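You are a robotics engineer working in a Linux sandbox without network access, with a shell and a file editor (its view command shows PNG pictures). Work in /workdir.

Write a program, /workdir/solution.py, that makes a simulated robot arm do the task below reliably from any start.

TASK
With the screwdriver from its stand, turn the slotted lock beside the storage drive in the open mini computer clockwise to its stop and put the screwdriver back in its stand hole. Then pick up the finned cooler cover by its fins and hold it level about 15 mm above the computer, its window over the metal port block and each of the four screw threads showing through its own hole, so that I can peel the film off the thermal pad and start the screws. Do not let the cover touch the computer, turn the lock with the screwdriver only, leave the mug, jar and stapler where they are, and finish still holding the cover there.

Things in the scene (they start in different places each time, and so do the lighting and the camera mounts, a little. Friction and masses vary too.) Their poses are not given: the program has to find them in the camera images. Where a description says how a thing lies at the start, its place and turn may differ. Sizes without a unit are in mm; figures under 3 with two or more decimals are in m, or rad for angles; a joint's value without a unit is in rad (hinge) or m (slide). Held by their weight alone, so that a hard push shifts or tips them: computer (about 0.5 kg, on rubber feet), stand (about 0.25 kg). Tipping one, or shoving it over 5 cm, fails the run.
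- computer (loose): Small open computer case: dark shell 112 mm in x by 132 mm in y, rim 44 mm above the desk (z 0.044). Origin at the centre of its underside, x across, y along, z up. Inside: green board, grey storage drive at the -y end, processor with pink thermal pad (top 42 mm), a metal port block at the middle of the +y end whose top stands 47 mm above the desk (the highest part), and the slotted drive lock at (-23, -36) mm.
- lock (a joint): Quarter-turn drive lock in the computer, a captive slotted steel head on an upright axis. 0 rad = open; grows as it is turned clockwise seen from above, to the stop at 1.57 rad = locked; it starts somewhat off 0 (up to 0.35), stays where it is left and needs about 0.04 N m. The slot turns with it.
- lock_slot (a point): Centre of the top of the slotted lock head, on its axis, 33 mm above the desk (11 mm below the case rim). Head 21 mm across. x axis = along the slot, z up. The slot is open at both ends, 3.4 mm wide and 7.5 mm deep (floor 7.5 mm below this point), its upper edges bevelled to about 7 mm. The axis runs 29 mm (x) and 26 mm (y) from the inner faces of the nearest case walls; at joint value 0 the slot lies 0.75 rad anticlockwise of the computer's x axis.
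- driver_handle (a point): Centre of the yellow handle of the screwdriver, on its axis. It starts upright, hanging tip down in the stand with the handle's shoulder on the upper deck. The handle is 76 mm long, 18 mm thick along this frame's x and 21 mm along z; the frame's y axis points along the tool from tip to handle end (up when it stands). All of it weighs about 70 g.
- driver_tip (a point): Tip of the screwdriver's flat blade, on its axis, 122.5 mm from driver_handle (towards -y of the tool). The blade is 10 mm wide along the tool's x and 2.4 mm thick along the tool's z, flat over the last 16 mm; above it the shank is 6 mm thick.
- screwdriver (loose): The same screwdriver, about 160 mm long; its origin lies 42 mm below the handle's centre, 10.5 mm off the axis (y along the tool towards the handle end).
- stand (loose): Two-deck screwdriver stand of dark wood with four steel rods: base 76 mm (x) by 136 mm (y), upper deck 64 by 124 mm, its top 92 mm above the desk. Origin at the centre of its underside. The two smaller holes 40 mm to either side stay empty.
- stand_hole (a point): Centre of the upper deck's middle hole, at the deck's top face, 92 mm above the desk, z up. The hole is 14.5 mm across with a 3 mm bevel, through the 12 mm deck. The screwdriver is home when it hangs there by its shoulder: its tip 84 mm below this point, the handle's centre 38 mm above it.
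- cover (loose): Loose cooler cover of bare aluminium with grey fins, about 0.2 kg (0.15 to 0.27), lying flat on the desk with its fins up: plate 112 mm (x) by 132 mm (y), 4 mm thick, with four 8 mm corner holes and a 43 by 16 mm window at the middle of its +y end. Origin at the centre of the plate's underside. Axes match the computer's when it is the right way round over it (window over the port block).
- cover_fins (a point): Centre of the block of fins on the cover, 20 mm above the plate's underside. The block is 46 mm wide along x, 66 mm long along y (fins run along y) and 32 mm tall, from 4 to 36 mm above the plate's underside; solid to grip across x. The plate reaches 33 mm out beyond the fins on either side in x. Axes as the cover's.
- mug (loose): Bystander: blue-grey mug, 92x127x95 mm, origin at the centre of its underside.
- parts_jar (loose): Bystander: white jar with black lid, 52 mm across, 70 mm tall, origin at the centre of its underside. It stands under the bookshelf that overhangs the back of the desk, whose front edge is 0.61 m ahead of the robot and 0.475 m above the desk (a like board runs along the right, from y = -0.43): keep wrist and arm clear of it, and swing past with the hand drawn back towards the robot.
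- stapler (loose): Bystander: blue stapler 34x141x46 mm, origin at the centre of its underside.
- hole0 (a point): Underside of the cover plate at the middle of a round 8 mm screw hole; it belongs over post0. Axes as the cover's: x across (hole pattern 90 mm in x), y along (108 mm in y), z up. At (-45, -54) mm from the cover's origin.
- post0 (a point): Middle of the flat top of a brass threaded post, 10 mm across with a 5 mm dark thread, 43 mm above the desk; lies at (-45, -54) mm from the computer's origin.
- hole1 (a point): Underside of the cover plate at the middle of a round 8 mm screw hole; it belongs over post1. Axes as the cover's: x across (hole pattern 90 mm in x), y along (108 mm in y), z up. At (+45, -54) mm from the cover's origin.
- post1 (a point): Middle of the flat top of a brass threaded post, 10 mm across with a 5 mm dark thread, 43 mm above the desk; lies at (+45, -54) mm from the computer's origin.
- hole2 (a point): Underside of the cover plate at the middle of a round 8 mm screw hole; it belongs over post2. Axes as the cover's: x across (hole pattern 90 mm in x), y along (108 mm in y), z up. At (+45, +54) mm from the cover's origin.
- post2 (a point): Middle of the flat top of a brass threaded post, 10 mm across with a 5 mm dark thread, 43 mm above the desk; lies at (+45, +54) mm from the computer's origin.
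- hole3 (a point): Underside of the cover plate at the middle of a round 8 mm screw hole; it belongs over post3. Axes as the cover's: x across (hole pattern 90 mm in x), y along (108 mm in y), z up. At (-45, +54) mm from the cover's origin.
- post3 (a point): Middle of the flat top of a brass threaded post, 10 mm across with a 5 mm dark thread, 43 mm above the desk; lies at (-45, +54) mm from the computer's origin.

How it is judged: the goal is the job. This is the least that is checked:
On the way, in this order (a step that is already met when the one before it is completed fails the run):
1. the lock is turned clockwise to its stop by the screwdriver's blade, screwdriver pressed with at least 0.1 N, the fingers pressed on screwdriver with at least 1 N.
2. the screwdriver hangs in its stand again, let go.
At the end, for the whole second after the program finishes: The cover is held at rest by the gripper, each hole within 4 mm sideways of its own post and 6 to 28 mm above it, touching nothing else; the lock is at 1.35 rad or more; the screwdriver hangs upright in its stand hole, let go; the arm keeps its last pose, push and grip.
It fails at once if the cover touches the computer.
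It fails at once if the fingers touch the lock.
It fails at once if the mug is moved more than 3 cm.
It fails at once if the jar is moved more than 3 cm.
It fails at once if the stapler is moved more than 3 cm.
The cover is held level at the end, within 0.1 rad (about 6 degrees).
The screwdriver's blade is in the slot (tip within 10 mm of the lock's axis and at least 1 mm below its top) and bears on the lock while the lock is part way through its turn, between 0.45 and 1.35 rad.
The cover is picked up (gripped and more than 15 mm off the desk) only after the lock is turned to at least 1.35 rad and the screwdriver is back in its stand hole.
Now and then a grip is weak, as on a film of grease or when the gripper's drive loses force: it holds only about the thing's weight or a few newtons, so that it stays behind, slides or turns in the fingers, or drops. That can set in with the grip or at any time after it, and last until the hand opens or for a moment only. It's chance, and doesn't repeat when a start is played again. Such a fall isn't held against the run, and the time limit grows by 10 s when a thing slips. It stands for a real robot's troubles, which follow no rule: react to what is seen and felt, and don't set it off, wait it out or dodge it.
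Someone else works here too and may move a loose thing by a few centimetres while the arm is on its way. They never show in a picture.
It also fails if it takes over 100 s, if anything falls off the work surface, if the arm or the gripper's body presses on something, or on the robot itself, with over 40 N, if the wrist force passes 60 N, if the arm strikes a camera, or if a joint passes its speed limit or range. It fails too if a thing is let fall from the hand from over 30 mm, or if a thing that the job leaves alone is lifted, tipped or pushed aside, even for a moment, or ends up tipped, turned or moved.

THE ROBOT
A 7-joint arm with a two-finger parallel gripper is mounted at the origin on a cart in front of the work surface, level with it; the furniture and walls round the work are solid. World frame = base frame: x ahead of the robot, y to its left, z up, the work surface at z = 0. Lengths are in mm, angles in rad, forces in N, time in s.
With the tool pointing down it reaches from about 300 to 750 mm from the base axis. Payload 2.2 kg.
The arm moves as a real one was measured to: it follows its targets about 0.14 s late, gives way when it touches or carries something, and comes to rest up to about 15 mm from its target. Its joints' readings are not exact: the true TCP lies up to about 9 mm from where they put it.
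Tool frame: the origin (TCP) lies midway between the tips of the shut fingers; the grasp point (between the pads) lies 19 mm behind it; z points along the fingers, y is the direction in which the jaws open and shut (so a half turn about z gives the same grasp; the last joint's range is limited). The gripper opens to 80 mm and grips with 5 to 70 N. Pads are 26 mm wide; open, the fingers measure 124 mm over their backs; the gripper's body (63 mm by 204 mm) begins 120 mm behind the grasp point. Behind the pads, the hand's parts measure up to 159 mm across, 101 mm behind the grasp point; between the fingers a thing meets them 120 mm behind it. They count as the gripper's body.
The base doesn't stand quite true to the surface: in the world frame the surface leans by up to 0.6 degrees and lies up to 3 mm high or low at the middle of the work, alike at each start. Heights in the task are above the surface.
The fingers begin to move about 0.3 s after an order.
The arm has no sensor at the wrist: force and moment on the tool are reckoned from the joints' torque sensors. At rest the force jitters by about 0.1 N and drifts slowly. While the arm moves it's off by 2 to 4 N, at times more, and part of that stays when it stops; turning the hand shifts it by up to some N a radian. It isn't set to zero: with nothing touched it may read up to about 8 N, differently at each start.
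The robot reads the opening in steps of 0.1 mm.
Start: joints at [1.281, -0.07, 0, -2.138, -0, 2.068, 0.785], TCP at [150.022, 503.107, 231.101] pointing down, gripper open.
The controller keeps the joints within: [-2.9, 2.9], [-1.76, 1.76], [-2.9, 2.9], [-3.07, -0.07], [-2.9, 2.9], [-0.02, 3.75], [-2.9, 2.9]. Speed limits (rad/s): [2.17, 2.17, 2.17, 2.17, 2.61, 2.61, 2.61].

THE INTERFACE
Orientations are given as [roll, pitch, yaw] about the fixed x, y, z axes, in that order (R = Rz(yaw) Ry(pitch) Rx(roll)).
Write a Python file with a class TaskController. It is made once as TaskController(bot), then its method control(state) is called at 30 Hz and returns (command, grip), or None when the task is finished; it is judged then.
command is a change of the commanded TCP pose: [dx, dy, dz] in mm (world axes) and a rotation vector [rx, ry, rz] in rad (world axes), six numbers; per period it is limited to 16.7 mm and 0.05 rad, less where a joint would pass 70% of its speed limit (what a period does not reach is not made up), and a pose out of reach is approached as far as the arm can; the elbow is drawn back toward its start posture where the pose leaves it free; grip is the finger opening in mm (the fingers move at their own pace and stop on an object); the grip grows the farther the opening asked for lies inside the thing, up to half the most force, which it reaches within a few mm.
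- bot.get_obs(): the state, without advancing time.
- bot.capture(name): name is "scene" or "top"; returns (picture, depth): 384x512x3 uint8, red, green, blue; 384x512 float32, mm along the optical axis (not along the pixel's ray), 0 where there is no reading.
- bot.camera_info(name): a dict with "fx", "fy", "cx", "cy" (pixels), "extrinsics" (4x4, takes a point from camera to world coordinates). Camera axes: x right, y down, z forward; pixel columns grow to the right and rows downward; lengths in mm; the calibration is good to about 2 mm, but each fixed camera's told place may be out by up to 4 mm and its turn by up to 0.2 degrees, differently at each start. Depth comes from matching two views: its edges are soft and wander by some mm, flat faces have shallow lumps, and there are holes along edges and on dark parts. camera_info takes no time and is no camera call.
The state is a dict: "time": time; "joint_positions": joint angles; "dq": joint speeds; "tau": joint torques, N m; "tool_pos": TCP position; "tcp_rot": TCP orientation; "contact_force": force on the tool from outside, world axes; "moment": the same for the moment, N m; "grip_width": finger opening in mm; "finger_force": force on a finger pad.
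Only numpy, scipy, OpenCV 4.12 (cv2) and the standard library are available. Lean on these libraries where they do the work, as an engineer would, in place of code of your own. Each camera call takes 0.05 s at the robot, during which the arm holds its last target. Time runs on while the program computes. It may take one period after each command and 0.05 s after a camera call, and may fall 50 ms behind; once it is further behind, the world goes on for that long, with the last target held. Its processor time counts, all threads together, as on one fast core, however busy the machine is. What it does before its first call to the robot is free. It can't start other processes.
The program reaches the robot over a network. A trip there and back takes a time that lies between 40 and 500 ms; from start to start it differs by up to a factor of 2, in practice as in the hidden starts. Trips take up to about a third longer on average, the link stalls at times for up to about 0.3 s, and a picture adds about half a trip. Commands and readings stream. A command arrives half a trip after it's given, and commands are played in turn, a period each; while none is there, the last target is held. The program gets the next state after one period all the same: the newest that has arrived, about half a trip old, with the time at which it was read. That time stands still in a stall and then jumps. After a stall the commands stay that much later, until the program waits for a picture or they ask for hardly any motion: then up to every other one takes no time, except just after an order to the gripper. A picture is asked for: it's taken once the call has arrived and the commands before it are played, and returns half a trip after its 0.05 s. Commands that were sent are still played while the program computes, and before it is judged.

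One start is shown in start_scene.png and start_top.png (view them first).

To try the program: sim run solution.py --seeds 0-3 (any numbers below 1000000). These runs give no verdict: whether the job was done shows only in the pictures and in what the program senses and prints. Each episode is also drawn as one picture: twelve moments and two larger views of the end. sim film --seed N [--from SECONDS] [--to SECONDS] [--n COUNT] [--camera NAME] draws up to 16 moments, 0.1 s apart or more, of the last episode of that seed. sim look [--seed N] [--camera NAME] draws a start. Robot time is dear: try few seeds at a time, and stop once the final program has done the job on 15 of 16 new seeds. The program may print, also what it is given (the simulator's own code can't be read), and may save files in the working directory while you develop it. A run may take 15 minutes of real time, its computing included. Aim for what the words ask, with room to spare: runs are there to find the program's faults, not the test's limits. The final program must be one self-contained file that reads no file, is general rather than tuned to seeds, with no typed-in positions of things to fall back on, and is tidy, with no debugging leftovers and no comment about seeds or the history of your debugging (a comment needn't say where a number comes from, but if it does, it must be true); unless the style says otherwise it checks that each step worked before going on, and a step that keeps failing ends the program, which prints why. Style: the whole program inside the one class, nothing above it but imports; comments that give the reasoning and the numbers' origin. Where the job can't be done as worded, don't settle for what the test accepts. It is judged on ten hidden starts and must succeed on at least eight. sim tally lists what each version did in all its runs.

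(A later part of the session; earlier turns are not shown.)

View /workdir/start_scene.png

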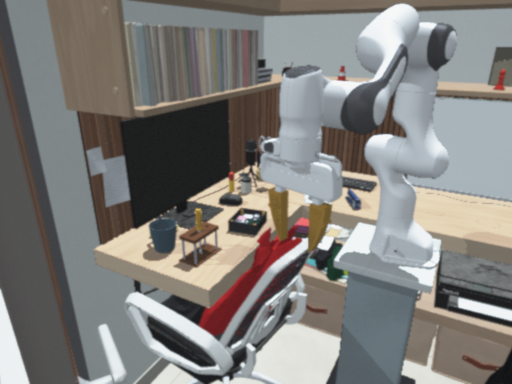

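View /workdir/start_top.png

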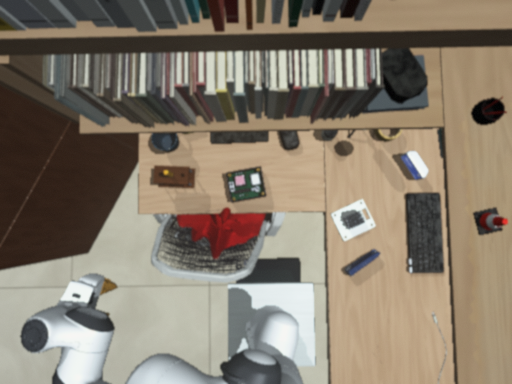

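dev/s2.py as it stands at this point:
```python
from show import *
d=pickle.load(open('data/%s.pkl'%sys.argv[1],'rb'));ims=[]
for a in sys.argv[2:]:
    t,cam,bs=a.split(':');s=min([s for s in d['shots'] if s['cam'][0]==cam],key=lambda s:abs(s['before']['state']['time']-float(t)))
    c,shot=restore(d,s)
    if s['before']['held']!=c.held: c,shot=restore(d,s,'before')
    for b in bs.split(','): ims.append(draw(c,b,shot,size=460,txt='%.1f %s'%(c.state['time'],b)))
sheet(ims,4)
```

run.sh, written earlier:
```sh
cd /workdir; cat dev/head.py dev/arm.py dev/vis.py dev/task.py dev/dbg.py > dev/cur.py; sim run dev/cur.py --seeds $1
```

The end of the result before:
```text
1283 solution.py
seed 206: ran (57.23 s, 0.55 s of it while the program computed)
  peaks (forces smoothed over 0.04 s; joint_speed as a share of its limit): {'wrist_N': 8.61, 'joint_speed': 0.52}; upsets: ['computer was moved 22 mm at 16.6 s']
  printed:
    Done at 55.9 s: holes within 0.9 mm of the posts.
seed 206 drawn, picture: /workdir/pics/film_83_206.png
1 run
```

```bash
cd /workdir && sim run solution.py --seeds 300-307
```

```text
seed 300: ran (57.43 s, 0.42 s of it while the program computed)
  peaks (forces smoothed over 0.04 s; joint_speed as a share of its limit): {'wrist_N': 7.75, 'joint_speed': 0.52}; upsets: ['computer was moved 15 mm at 4.3 s']
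  printed:
    Done at 56.0 s: holes within 0.7 mm of the posts.
seed 301: ran (55.31 s, 0.48 s of it while the program computed)
  peaks (forces smoothed over 0.04 s; joint_speed as a share of its limit): {'wrist_N': 7.91, 'joint_speed': 0.57}; upsets: ['computer was moved 23 mm at 2.0 s']
  printed:
    Done at 53.9 s: holes within 0.4 mm of the posts.
seed 302: stopped at 100.01 s: out of time (100.01 s, 0.31 s of it while the program computed)
  peaks (forces smoothed over 0.04 s; joint_speed as a share of its limit): {'wrist_N': 27.57, 'joint_speed': 0.51}; upsets: ['computer was moved 35 mm at 2.9 s']
  printed:
    At 40.9 s: the blade didn't meet the lock at the expected height
    At 52.5 s: the blade didn't meet the lock at the expected height
    At 81.0 s: the blade doesn't find the slot
seed 303: ran (60.76 s, 0.51 s of it while the program computed)
  peaks (forces smoothed over 0.04 s; joint_speed as a share of its limit): {'wrist_N': 7.9, 'joint_speed': 0.51}
  printed:
    At 10.9 s: the grip on the driver stays weak
    At 11.0 s: the driver slipped out of the fingers
    Done at 59.4 s: holes within 0.2 mm of the posts.
seed 304: ran (54.85 s, 0.45 s of it while the program computed)
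  peaks (forces smoothed over 0.04 s; joint_speed as a share of its limit): {'wrist_N': 7.48, 'joint_speed': 0.49}
  printed:
    Done at 53.5 s: holes within 0.4 mm of the posts.
seed 305: ran (56.32 s, 0.34 s of it while the program computed)
  peaks (forces smoothed over 0.04 s; joint_speed as a share of its limit): {'wrist_N': 7.25, 'joint_speed': 0.55}; upsets: ['computer was moved 32 mm at 2.4 s']
  printed:
    Done at 55.0 s: holes within 0.6 mm of the posts.
seed 306: ran (49.77 s, 0.3 s of it while the program computed)
  peaks (forces smoothed over 0.04 s; joint_speed as a share of its limit): {'wrist_N': 14.37, 'joint_speed': 0.55}; upsets: ['computer was moved 31 mm at 1.6 s']
  printed:
    At 12.6 s: the screwdriver slid in the fingers
    At 20.8 s: the blade doesn't go into the stand's hole
    At 30.6 s: the blade doesn't go into the stand's hole
    At 39.7 s: the blade doesn't go into the stand's hole
    At 48.4 s: the blade doesn't go into the stand's hole
    Stopped: a step keeps failing, the last time because the blade doesn't go into the stand's hole
seed 307: ran (84.65 s, 0.13 s of it while the program computed)
  peaks (forces smoothed over 0.04 s; joint_speed as a share of its limit): {'wrist_N': 7.51, 'joint_speed': 0.53}
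  printed:
    At 12.9 s: the grip on the driver stays weak
    At 12.9 s: the driver slipped out of the fingers
    Done at 83.3 s: holes within 0.2 mm of the posts.
seed 300 drawn, picture: /workdir/pics/film_91_300.png
seed 301 drawn, picture: /workdir/pics/film_91_301.png
seed 302 drawn, picture: /workdir/pics/film_91_302.png
seed 303 drawn, picture: /workdir/pics/film_91_303.png
seed 304 drawn, picture: /workdir/pics/film_91_304.png
seed 305 drawn, picture: /workdir/pics/film_91_305.png
seed 306 drawn, picture: /workdir/pics/film_91_306.png
seed 307 drawn, picture: /workdir/pics/film_91_307.png
8 run
```

View /workdir/pics/film_91_302.png

View /workdir/pics/film_91_306.png

```bash
cd /workdir && sed -n '/def tip(self/,/def turn_lock/p' dev/task.py; cat dev/arm.py; cat dev/dbg.py
```

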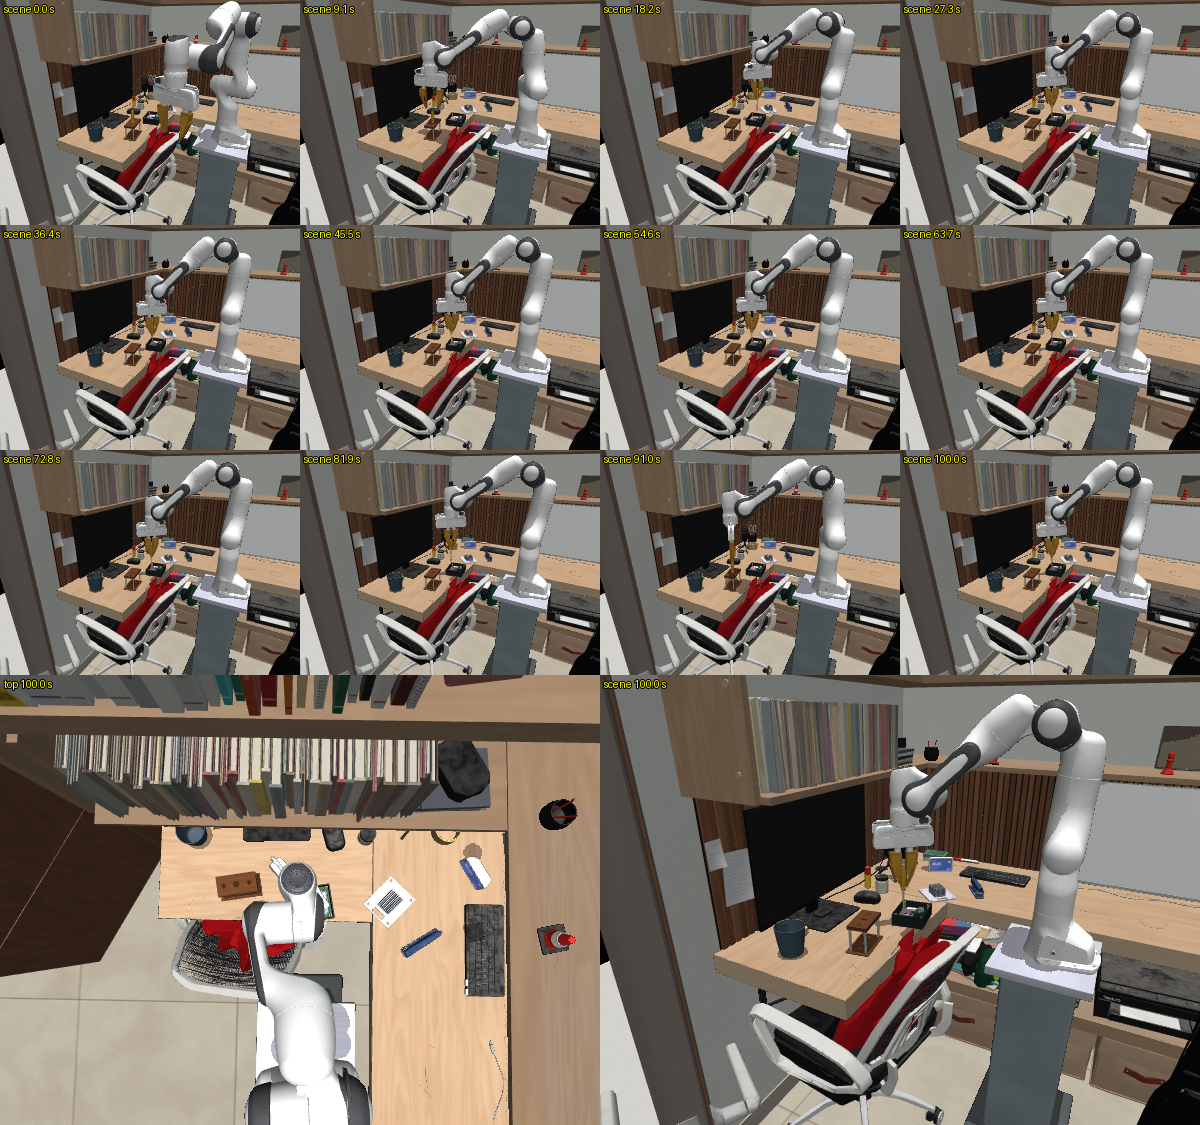

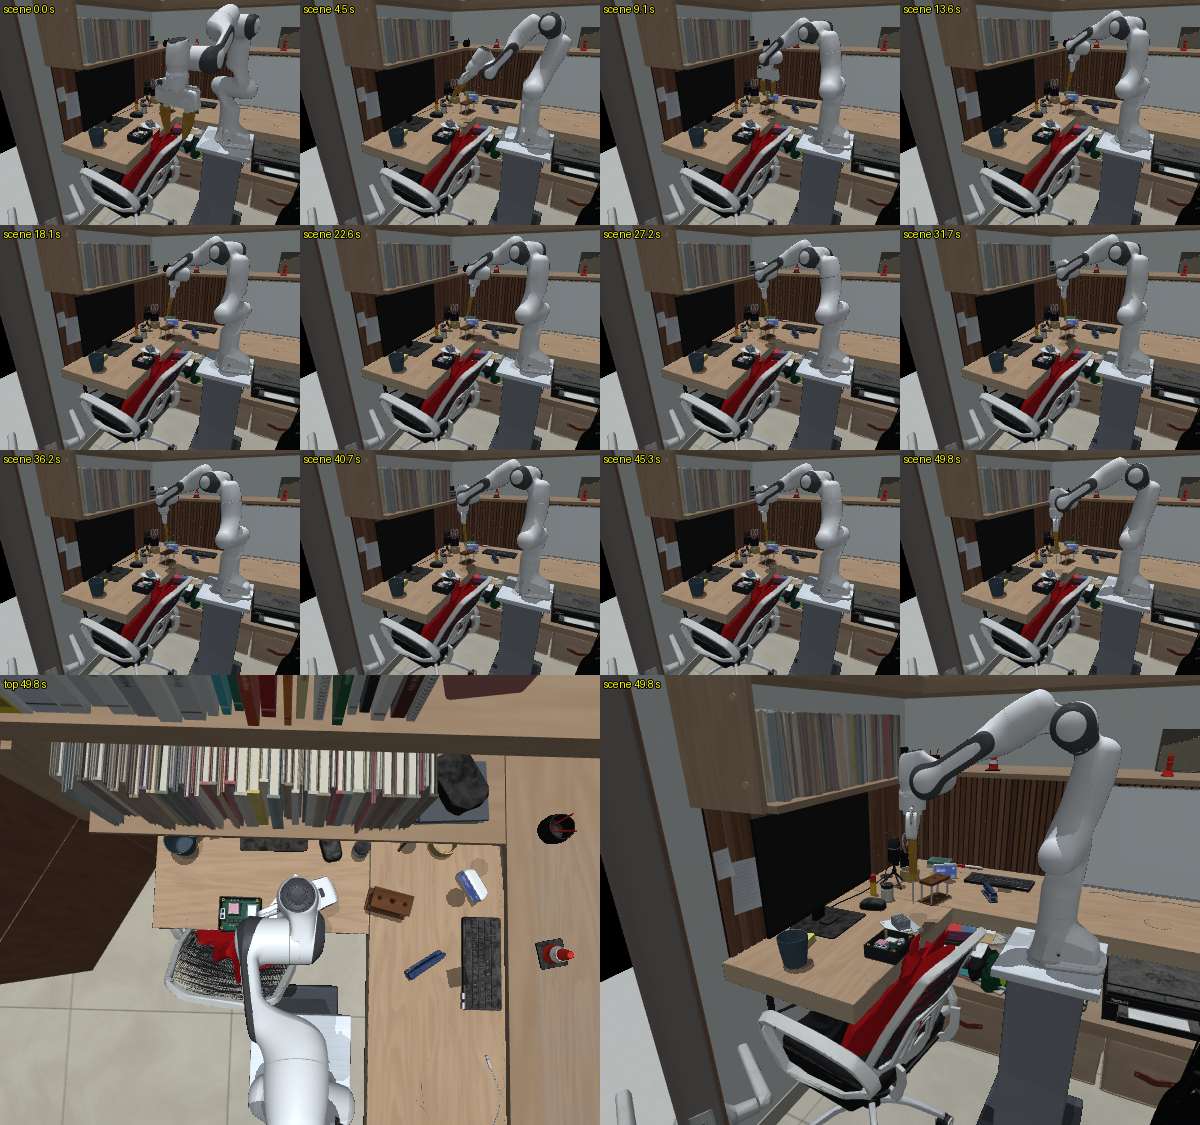

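```text
    def tip(self, body="computer"):
        """The blade's tip in a body's axes; in the computer's, measured from the lock's top."""
        tip = self.apply(np.linalg.inv(self.place(body)), self.point("driver", (0, 0, 0)))
        return tip - self.LOCK if body == "computer" else tip

    def at_lock(self, offset, angle):
        """Hand pose with the tip at offset from the lock and the blade at a lock angle."""
        return self.over("computer", self.LOCK + offset, self.yaw_of("computer") + 0.75 - angle + np.pi / 2)

    def at_slot(self, side, z):
        """Hand pose with the blade along the slot, side mm across it and z mm above the lock."""
        return self.at_lock(side * self.across() + (0, 0, z), self.lock)

    def across(self):
        """Direction across the slot, in the computer's axes."""
        return np.array([-np.sin(0.75 - self.lock), np.cos(0.75 - self.lock), 0])

    def tap(self, side):
        """Lean the blade on the lock with about 7 N. Returns where it came down, across the
        slot, and the height at which it came to rest."""
        self.pressing = False
        # The joints are settled on the way down, since a reversal throws the tip off by 3 mm.
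        if self.tip()[2] < 12:
            yield from self.move(self.at_lock((*self.tip()[:2], 16), self.lock), 80)
        yield from self.move(self.at_slot(side, 7), 60, least=0.7)
        yield from self.settle(0.8, (0, 0, self.TIP), level=True)
        yield from self.move(self.at_slot(side, 2), 25)
        self.pressing = True
        yield from self.move(self.at_slot(side, -13), 38)
        landed = self.tip() @ self.across()
        yield from self.wait(0.3)
        for _ in range(round(0.7 / self.DT)):
            if abs(self.kinematics(self.state["joint_positions"])[1][2] @ self.state["dq"]) < 3:
                break
            yield
        self.note('tap',side,landed,self.tip()@self.across(),self.tip())
        return landed, self.tip()[2]

    def seat_blade(self):
        """Sink the blade to the slot's floor. The bevel catches it within 2 mm, which is also
        about the cameras' error, so the likeliest places are tried in turn. It is lifted in
        between, because a dragged blade can hook the lock and tow the computer."""
        places, taps = np.arange(-9, 9.1, 0.25), []
        # On average the slot is found 1 mm to one side of where it is seen.
        prior, aim = np.exp(-0.5 * ((places + 1) / 3) ** 2), -1.0
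        for _ in range(7):
            side, z = yield from self.tap(aim)
            if z > 8 or z < -11.5 and not taps:
                raise self.Setback("the blade didn't meet the lock at the expected height")
            taps.append((side, z))
            # The floor lies 7.5 mm below the top, and heights are known to about 2.5 mm.
            inside = max(-0.5, *(z for _, z in taps)) - 4
            if -11.5 <= z < inside:
                return
            chance = prior.copy()
            for side, z in taps:
                away = np.abs(places - side)
                if z < -11.5:         # beside the head, whose radius is 10.5 mm
                    chance *= 0.01 + (away > 9)
                elif z < inside:      # that was the slot after all
                    chance *= 0.01 + (away < 1)
                else:
                    chance *= 1 - 0.95 * np.exp(-0.5 * (away / 1.7) ** 4)
            aim = places[np.convolve(chance, np.ones(11), "same").argmax()]
        self.put_down = self.disturbed = True
        raise self.Setback("the blade doesn't find the slot")

    def turn_lock(self):
    # ------------------------------------------------------------------ arm model
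    DT = 1 / 30
    LAG = 8      # periods from a command to its effect in the readings: 0.14 s and a usual trip
    # Modified DH table (a, d, sine of the twist); with the TCP 312.3 mm along the last
    # axis and turned by -45 degrees it reproduces the robot's own tool readings.
    DH = ((0, 333, 0), (0, 0, -1), (0, 316, 1), (82.5, 0, 1),
          (-82.5, 384, -1), (0, 0, 1), (88, 0, 1))
    TOOL = np.array([[0.5 ** 0.5, 0.5 ** 0.5, 0, 0], [-0.5 ** 0.5, 0.5 ** 0.5, 0, 0],
                     [0, 0, 1, 312.3], [0, 0, 0, 1]])
    # The arm acts like springs (per joint in N m/rad, plus 385 N/m and 11.6 N m/rad at the
    # flange) pulling against dry friction and a steady torque (N m). Fitted to slow sweeps; the
    # frictions are then adjusted so that the arm doesn't hunt. Joint 1 has twice as much as
    # given here, but in small sideways moves joint 3 gives way before it.
    SPRING = np.array([76, 57, 95, 47, 66, 47, 19.0])
    FRICTION = np.array([1.15, 2.2, 0.9, 1.5, 1.4, 0.66, 0.58])
    STEADY = np.array([0, -1.2, 0, 0.48, 0, -0.07, 0.07])

    @classmethod
    def kinematics(cls, q):
        """Tool pose (4x4) and Jacobian at the TCP (mm and rad) for joint angles q."""
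        T = np.eye(4)
        axes, origins = [], []
        for (a, d, sa), c, s in zip(cls.DH, np.cos(q), np.sin(q)):
            ca = 1 - abs(sa)
            T = T @ np.array([[c, -s, 0, a], [s * ca, c * ca, -sa, -sa * d],
                              [s * sa, c * sa, ca, ca * d], [0, 0, 0, 1]])
            axes.append(T[:3, 2])
            origins.append(T[:3, 3])
        T = T @ cls.TOOL
        return T, np.hstack([np.cross(axes, T[:3, 3] - np.array(origins)), axes]).T

    @staticmethod
    def frame(p=(0, 0, 0), turn=(0, 0, 0)):
        T = np.eye(4)
        T[:3, :3] = cv2.Rodrigues(np.array(turn, float))[0]
        T[:3, 3] = p
        return T

    @classmethod
    def hand_frame(cls, pose):
        """Hand poses are [x, y, z, tip about x, tip about y, yaw] of a hand pointing down.
        Yaw is not wrapped, so it also says which way round the last joint turns."""
        return (cls.frame(pose[:3], (pose[3], pose[4], 0)) @ cls.frame(turn=(0, 0, pose[5]))
                @ np.diag([1.0, -1, -1, 1]))

    @classmethod
    def hand_pose(cls, T, near):
        """Inverse of hand_frame, with the yaw that lies closest to near."""
        axis = np.cross((0, 0, -1), T[:3, 2])
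        lean = axis / np.sinc(np.arccos(np.clip(-T[2, 2], -1, 1)) / np.pi)
        x, y, _ = cls.frame(turn=-lean)[:3, :3] @ T[:3, 0]
        return np.r_[T[:3, 3], lean[:2], near + cls.wrap(np.arctan2(y, x) - near)]

    @staticmethod
    def wrap(angle):
        return (angle + np.pi) % (2 * np.pi) - np.pi

    @staticmethod
    def gap(A, B):
        """Shift and rotation vector, in world axes, that take pose B to pose A."""
        turn = Rotation.from_matrix(A[:3, :3] @ B[:3, :3].T).as_rotvec()
        return np.r_[A[:3, 3] - B[:3, 3], turn]

    @staticmethod
    def apply(T, points):
        return np.asarray(points, float) @ T[:3, :3].T + T[:3, 3]

    def hand(self):
        """Best estimate of the true hand pose."""
        return self.kinematics(self.state["joint_positions"] + self.x[self.JOINTS])[0]

    # ------------------------------------------------------------------ servo
    def start_servo(self):
        q = np.array(self.state["joint_positions"])
        self.home = q.copy()
        self.q_ref = q.copy()
        self.sent = self.kinematics(q)[0]
        self.ref = np.r_[self.state["tool_pos"], 0, 0, self.state["tcp_rot"][2]]
        self.trail = [self.hand_frame(self.ref)] * 20
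        self.slide = np.zeros(7)       # -1..1: which way each joint is being helped
        self.trim = self.STEADY.copy()
        self.push = np.zeros(3)        # force the hand is to exert, N
        self.pressing = False          # accept being held up above the reference
        self.grip = 80.0
        self.last_time = -1.0

    def servo(self):
        """One period's command that makes the true hand follow self.ref.

        Dry friction leaves every joint a dead band of 10 to 20 mrad either way, several mm
        at the tool. So the target is led by most of the friction in the direction each
        joint should go, and a slow integrator supplies the rest."""
        goal = self.hand_frame(self.ref)
        T, J = self.kinematics(self.q_ref)
        inverse = np.linalg.pinv(J)
        # The robot draws its elbow back by about 2 % a period; the model does likewise.
        drift = 0.021 * (self.home - self.q_ref) * [0, 1, 1, 1, 1, 1, 0]
        step = inverse @ self.gap(goal, T) + drift - inverse @ (J @ drift)
        self.q_ref = self.q_ref + step
        self.trail = self.trail[1:] + [goal]

        flange = J[:3] - 183 * np.cross(J[3:].T, T[:3, 2]).T
        K = np.diag(self.SPRING) + 385e-6 * flange.T @ flange + 11.6 * J[3:].T @ J[3:]

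        # Readings are old, so they are held against the reference of that time, and only
        # while it moves slowly enough for the uncertain delay not to matter.
        error, step_help = np.zeros(7), 0
        fresh = self.state["time"] > self.last_time
        self.last_time = self.state["time"]
        if fresh:
            past = self.trail[-1 - self.LAG]
            miss = self.gap(past, self.hand())
            motion = self.gap(self.trail[2 - self.LAG], self.trail[-4 - self.LAG])
            weights = np.r_[1, 1, 1, 300, 300, 300]
            size = np.linalg.norm(motion * weights)
            if size > 0.5:
                along = motion * weights / size
                miss -= along / weights * np.clip((miss * weights) @ along, -size, size)
            if self.pressing:
                step_help = inverse[:, 2] * np.clip(miss[2], -0.03, 0)
                miss[2] = 0
            if size < 12:
                error = inverse @ miss
                error = np.clip(error - np.clip(error, -2e-4, 2e-4), -0.012, 0.012)
        self.slide += np.clip((step + step_help + 2.0 * self.DT * error) / 1.5e-4, -0.5, 0.5)
        error *= (np.abs(self.slide) > 1) & (self.slide * error > 0)
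        self.slide = np.clip(self.slide, -1, 1)
        self.trim += 1.3 * self.DT * K @ error
        room = 1.0 + 2.0 * self.FRICTION
        self.trim = self.STEADY + np.clip(self.trim - self.STEADY, -room, room)
        torque = 0.9 * self.FRICTION * self.slide + self.trim + J[:3].T @ self.push / 1000
        lead = J @ (np.linalg.solve(K, torque) - self.x[self.JOINTS])
        target = self.frame(goal[:3, 3] + lead[:3], lead[3:])
        target[:3, :3] = target[:3, :3] @ goal[:3, :3]

        # Stay inside the per-period limits, since what the robot clips is lost.
        command = self.gap(target, self.sent)
        command /= max(1, np.linalg.norm(command[:3]) / 16, np.linalg.norm(command[3:]) / 0.049,
                       np.abs(inverse @ command).max() / 0.043)
        turned = self.frame(turn=command[3:])[:3, :3] @ self.sent[:3, :3]
        self.sent[:3, :3] = turned
        self.sent[:3, 3] += command[:3]
        return command

    def wait(self, seconds):
        for _ in range(round(seconds / self.DT)):
            yield

    def move(self, pose, speed=400.0, spin=1.42, least=0.3):
        """Glide the reference to pose; speed and spin are the peaks."""
        start, change = self.ref.copy(), np.asarray(pose, float) - self.ref
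        seconds = max(least, 1.75 * np.linalg.norm(change[:3]) / speed,
                      1.75 * np.linalg.norm(change[3:]) / spin)
        count = int(np.ceil(seconds / self.DT))
        for i in range(1, count + 1):
            # A brisk start and a gentle end: the arm overshoots a hard stop by several mm.
            s = i / count
            self.ref = start + s * s * (6 - 8 * s + 3 * s * s) * change
            yield

    def settle(self, tolerance, point=(0, 0, 0), longest=1.5, level=False):
        """Give a point of the hand time to come to rest within tolerance of where it should be
        (if level, whatever its height)."""
        good = 0
        for _ in range(round(longest / self.DT)):
            yield
            miss = self.apply(self.hand_frame(self.ref), point) - self.apply(self.hand(), point)
            still = np.abs(self.state["dq"]).max() < 0.15
            good = good + 1 if np.linalg.norm(miss[:2] if level else miss) < tolerance and still else 0
            if good >= 4:
                return



import pickle as _pk, time as _tm
np.set_printoptions(precision=2,suppress=True,linewidth=200)
_T=TaskController
class TaskController(_T):
    def __init__(self,bot):
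        self._log=[];self._shots=[];self._tag='';self._notes=[]
        super().__init__(bot)
    def note(self,*a):
        a=[np.array(x) if isinstance(x,(list,tuple)) else (round(float(x),3) if isinstance(x,(float,np.floating)) else x) for x in a]
        print('%5.1f'%self.state['time'],*a)
    def _snap(self):
        return dict(x=self.x.copy(),P=self.P.copy(),held=self.held,in_hand=self.in_hand.copy(),driver_home=self.driver_home,tint=dict(self.tint),state=self.state)
    def _close(self):
        if self._shots and 'after' not in self._shots[-1]:
            for s in self._shots:
                s.setdefault('after',self._snap())
    def shoot(self,cam):
        s=super().shoot(cam)
        self._shots.append(dict(cam=cam,rgb=s['rgb'].astype('u1'),depth=s['depth'].astype('f2'),before=self._snap()))
        return s
    def control(self,state):
        try: r=super().control(state)
        except Exception:
            import traceback;traceback.print_exc(file=__import__('sys').stdout);r=None
        self._close()
        T=self.hand_frame(self.ref)
        self._log.append((('press' if self.pressing else 'free'),dict(state,hand=self.hand()),T[:3,3],T[:3,:3],self.grip))
        if r is None or (state['time']>98.5 and int(state['time']*30)%90==0) or 98.5<state['time']<98.6:
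            e=self.lens['top']['extrinsics'];name='r%d'%(int(abs(e[0,3]*e[1,3]*e[2,3]))%100000)
            print('LOG',name)
            _pk.dump(dict(log=self._log,shots=self._shots,info=self.lens),open('/workdir/data/%s.pkl'%name,'wb'))
        return r
```

```bash
cd /workdir && bash dev/run.sh 302; bash dev/run.sh 306
```

```text
seed 302: ran (89.43 s, 0.22 s of it while the program computed)
  peaks (forces smoothed over 0.04 s; joint_speed as a share of its limit): {'wrist_N': 20.3, 'joint_speed': 0.51}; upsets: ['computer was moved 35 mm at 2.8 s']
  printed:
      0.4 found [ 505.77  -25.75    0.17  520.11  222.96    0.17  486.39 -270.15    0.8 ] 0.203
      9.6 unmoved stand 0.869 0.869 0.917 [-0.01  0.23 -0.  ]
     12.0 closed 16.16
     14.0 driver False -1.5 [ 0.05 -0.    0.34 -0.    0.    0.  ]
     14.0    shank 1.0 [ 0.87 -0.    0.21 -0.   -0.11 -0.  ]
     17.7 unmoved computer 0.293 0.839 0.447 [-12.63  15.56  -0.02]
     20.2 overview computer [-32.47  12.24   0.07]
     25.8 unmoved computer 0.837 0.837 0.958 [ 0.11 -0.1   0.  ]
     25.8 driver False 0.5 [ 0.86 -0.    0.26 -0.   -0.11 -0.  ]
     25.8    shank 0.727 [ 0.99  0.04  0.23 -0.04 -0.06  0.  ]
     28.3 tap -1.0 0.341 0.367 [-1.64 -0.57  5.02]
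     32.0 tap -3.0 -5.137 -4.866 [  3.52  -3.56 -16.88]
     36.2 tap 5.25 7.851 7.884 [-4.92  6.24  8.49]
    At 36.2 s: the blade didn't meet the lock at the expected height
     37.8 unmoved computer 0.832 0.832 0.941 [ 0.18 -0.18  0.  ]
     37.8 driver False -0.5 [ 0.99  0.04  0.26 -0.04 -0.05  0.  ]
     37.8    shank 0.636 [ 0.93  0.02  0.27 -0.03 -0.1   0.01]
     41.3 tap -1.0 0.07 0.133 [-0.9  -0.39  4.77]
     44.9 tap -3.25 -2.121 -2.077 [ 0.46 -2.15  4.36]
     49.2 tap 3.0 3.755 3.845 [-2.24  3.14  8.03]
    At 49.2 s: the blade didn't meet the lock at the expected height
     50.5 unmoved computer 0.864 0.864 0.962 [ 0.17 -0.4   0.  ]
     50.5 driver False -1.5 [ 0.93  0.02  0.3  -0.03 -0.09  0.01]
     50.5    shank 0.636 [ 0.94  0.03  0.29 -0.04 -0.09  0.01]
     53.2 tap -1.0 -0.563 -0.497 [-0.41 -0.83  4.15]
     57.6 tap -3.75 -4.232 -6.768 [  6.69  -3.85 -17.65]
     60.5 tap 6.25 7.0 7.092 [-4.5   5.56  8.51]
    At 60.5 s: the blade didn't meet the lock at the expected height
     62.0 unmoved computer 0.789 0.789 0.938 [0.03 0.19 0.  ]
     62.0 driver False -1.5 [ 0.94  0.03  0.33 -0.04 -0.09  0.01]
     62.0    shank 0.727 [ 0.92  0.01  0.33 -0.05 -0.14  0.01]
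     64.6 tap -1.0 0.196 0.266 [-1.98 -0.89  4.65]
     67.6 tap -3.0 -3.675 -5.695 [  4.96  -3.65 -17.41]
     71.9 tap 6.75 8.575 8.681 [-5.96  6.54  8.4 ]
    At 71.9 s: the blade didn't meet the lock at the expected height
     73.3 unmoved computer 0.815 0.815 0.941 [0.01 0.03 0.  ]
     73.3 driver False -0.5 [ 0.92  0.01  0.34 -0.05 -0.13  0.01]
     73.3    shank 0.818 [ 0.91  0.    0.33 -0.07 -0.19  0.01]
     76.1 tap -1.0 0.439 0.485 [-1.96 -0.62  4.61]
     80.1 tap -2.75 -1.666 -1.422 [-0.57 -2.01  4.3 ]
     83.7 tap -4.5 -6.429 -6.048 [  4.24  -4.5  -18.18]
     88.0 tap 4.0 5.629 5.747 [-5.04  3.66  8.15]
    At 88.0 s: the blade didn't meet the lock at the expected height
    Stopped: a step keeps failing, the last time because the blade didn't meet the lock at the expected height
    LOG r34664
seed 302 drawn, picture: /workdir/pics/film_92_302.png
1 run
seed 306: ran (62.41 s, 0.39 s of it while the program computed)
  peaks (forces smoothed over 0.04 s; joint_speed as a share of its limit): {'wrist_N': 9.0, 'joint_speed': 0.55}; upsets: ['computer was moved 31 mm at 1.7 s']
  printed:
      0.3 found [ 493.96  216.19   -0.    516.15 -267.29   -0.24  519.48   28.09    0.93] 0.058
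      8.4 unmoved stand 0.854 0.854 0.947 [ 0.07 -1.26 -0.01]
     10.9 closed 16.16
     12.6 driver False -3.5 [ 0.76 -0.    0.14  0.   -0.03 -0.  ]
     12.6    shank 0.0 [ 0.76 -0.    0.14  0.   -0.03 -0.  ]
     16.4 unmoved computer 0.257 0.764 0.339 [ -0.71 -10.     0.  ]
     18.7 overview computer [-28.68 -11.32  -0.17]
     21.3 unmoved computer 0.756 0.756 0.814 [ 0.46  0.76 -0.  ]
     21.3 driver False -2.5 [ 0.7  -0.    0.21  0.   -0.07 -0.  ]
     21.3    shank 0.727 [ 0.4   0.06  0.28 -0.06 -0.22 -0.01]
     23.7 tap -1.0 -0.131 -0.305 [ 0.2  -0.23 -7.26]
     27.2 turned [ 0.32  2.47 -7.14]
     31.4 unmoved stand 0.876 0.876 0.929 [ 0.56 -1.66  0.  ]
     31.4 driver False -1.5 [ 0.36  0.06  0.23 -0.06 -0.23 -0.01]
     31.4    shank 0.0 [ 0.36  0.06  0.23 -0.06 -0.23 -0.01]
     36.2 lock here 1.578 [-0.11 -0.09  0.  ]
     40.7 unmoved cover 0.506 0.544 0.609 [ 1.78 -1.3  -0.03]
     42.9 closed 43.935
     43.0 FALTER 11.357 45.046
    At 43.7 s: the grip on the cover stays weak
    At 43.7 s: the cover slipped out of the fingers
     50.4 unmoved cover 0.539 0.548 0.577 [ 0.79 -0.72 -0.03]
     52.5 closed 43.632
     53.6    held cover 0.9 0.871 [-0.68 -0.02]
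     53.8    top 1.0 [-1.09 -0.33 -0.64] [ 1.15 -0.08  0.83 -0.14 -0.28 -0.05]
     56.8 unmoved computer 0.72 0.72 0.78 [-0.8   1.32 -0.01]
     56.8    held cover 1.0 1.0 [-0.54  0.  ]
     57.0    top 1.0 [-0.18 -0.42 -0.21] [ 1.52  0.02  1.22 -0.16 -0.23 -0.06]
     60.0 unmoved computer 0.681 0.681 0.737 [-0.61  0.68  0.01]
     60.0    held cover 0.886 0.914 [-0.61  0.01]
     60.2    top 1.0 [-0.02  0.13 -0.  ] [ 1.49  0.01  1.18 -0.12 -0.15 -0.05]
     60.2 final [ 0.37 -0.27 17.05  0.37 -0.64 17.02  0.81 -0.64 17.07  0.81 -0.27 17.1 ]
     60.8 unmoved computer 0.682 0.682 0.73 [-0.39  0.72  0.01]
     60.8    held cover 0.943 0.943 [-0.44  0.  ]
     61.0    top 1.0 [ 0.07 -0.05  0.04] [ 1.47  0.01  1.15 -0.11 -0.12 -0.05]
     61.0 final [ 0.35 -0.4  16.91  0.35 -0.58 16.84  0.56 -0.58 16.95  0.56 -0.4  17.01]
    Done at 61.0 s: holes within 0.8 mm of the posts.
    LOG r71659
seed 306 drawn, picture: /workdir/pics/film_93_306.png
1 run
```

```bash
cd /workdir && python3 dev/s2.py r34664 0:t:computer 20.2:t:computer 25.8:s:computer,driver; python3 - <<'E'
import pickle
d=pickle.load(open('data/r34664.pkl','rb'))
for s in d['shots'][:16]: print(s['cam'],round(s['before']['state']['time'],1),s['after']['x'][22:25].round(2))
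E
```

View /workdir/pics/a.png

```text
top 0.2 [ 5.0593e+02 -2.5930e+01  1.7000e-01]
scene 0.4 [ 5.0593e+02 -2.5930e+01  1.7000e-01]
top 3.8 [ 5.0417e+02 -2.3980e+01  1.7000e-01]
scene 4.1 [ 5.0417e+02 -2.3980e+01  1.7000e-01]
top 5.7 [ 5.032e+02 -2.369e+01  1.700e-01]
scene 5.9 [ 5.032e+02 -2.369e+01  1.700e-01]
scene 9.6 [ 5.0311e+02 -2.3650e+01  1.7000e-01]
scene 14.0 [ 5.0292e+02 -2.3420e+01  1.7000e-01]
scene 17.7 [ 5.0292e+02 -2.3420e+01  1.7000e-01]
top 20.2 [470.44 -11.18  -2.97]
scene 25.8 [470.63 -11.23  -2.97]
scene 37.8 [470.64 -11.28  -2.97]
scene 50.5 [470.68 -11.32  -2.97]
scene 62.0 [470.67 -11.34  -2.97]
scene 73.3 [470.66 -11.36  -2.97]
```

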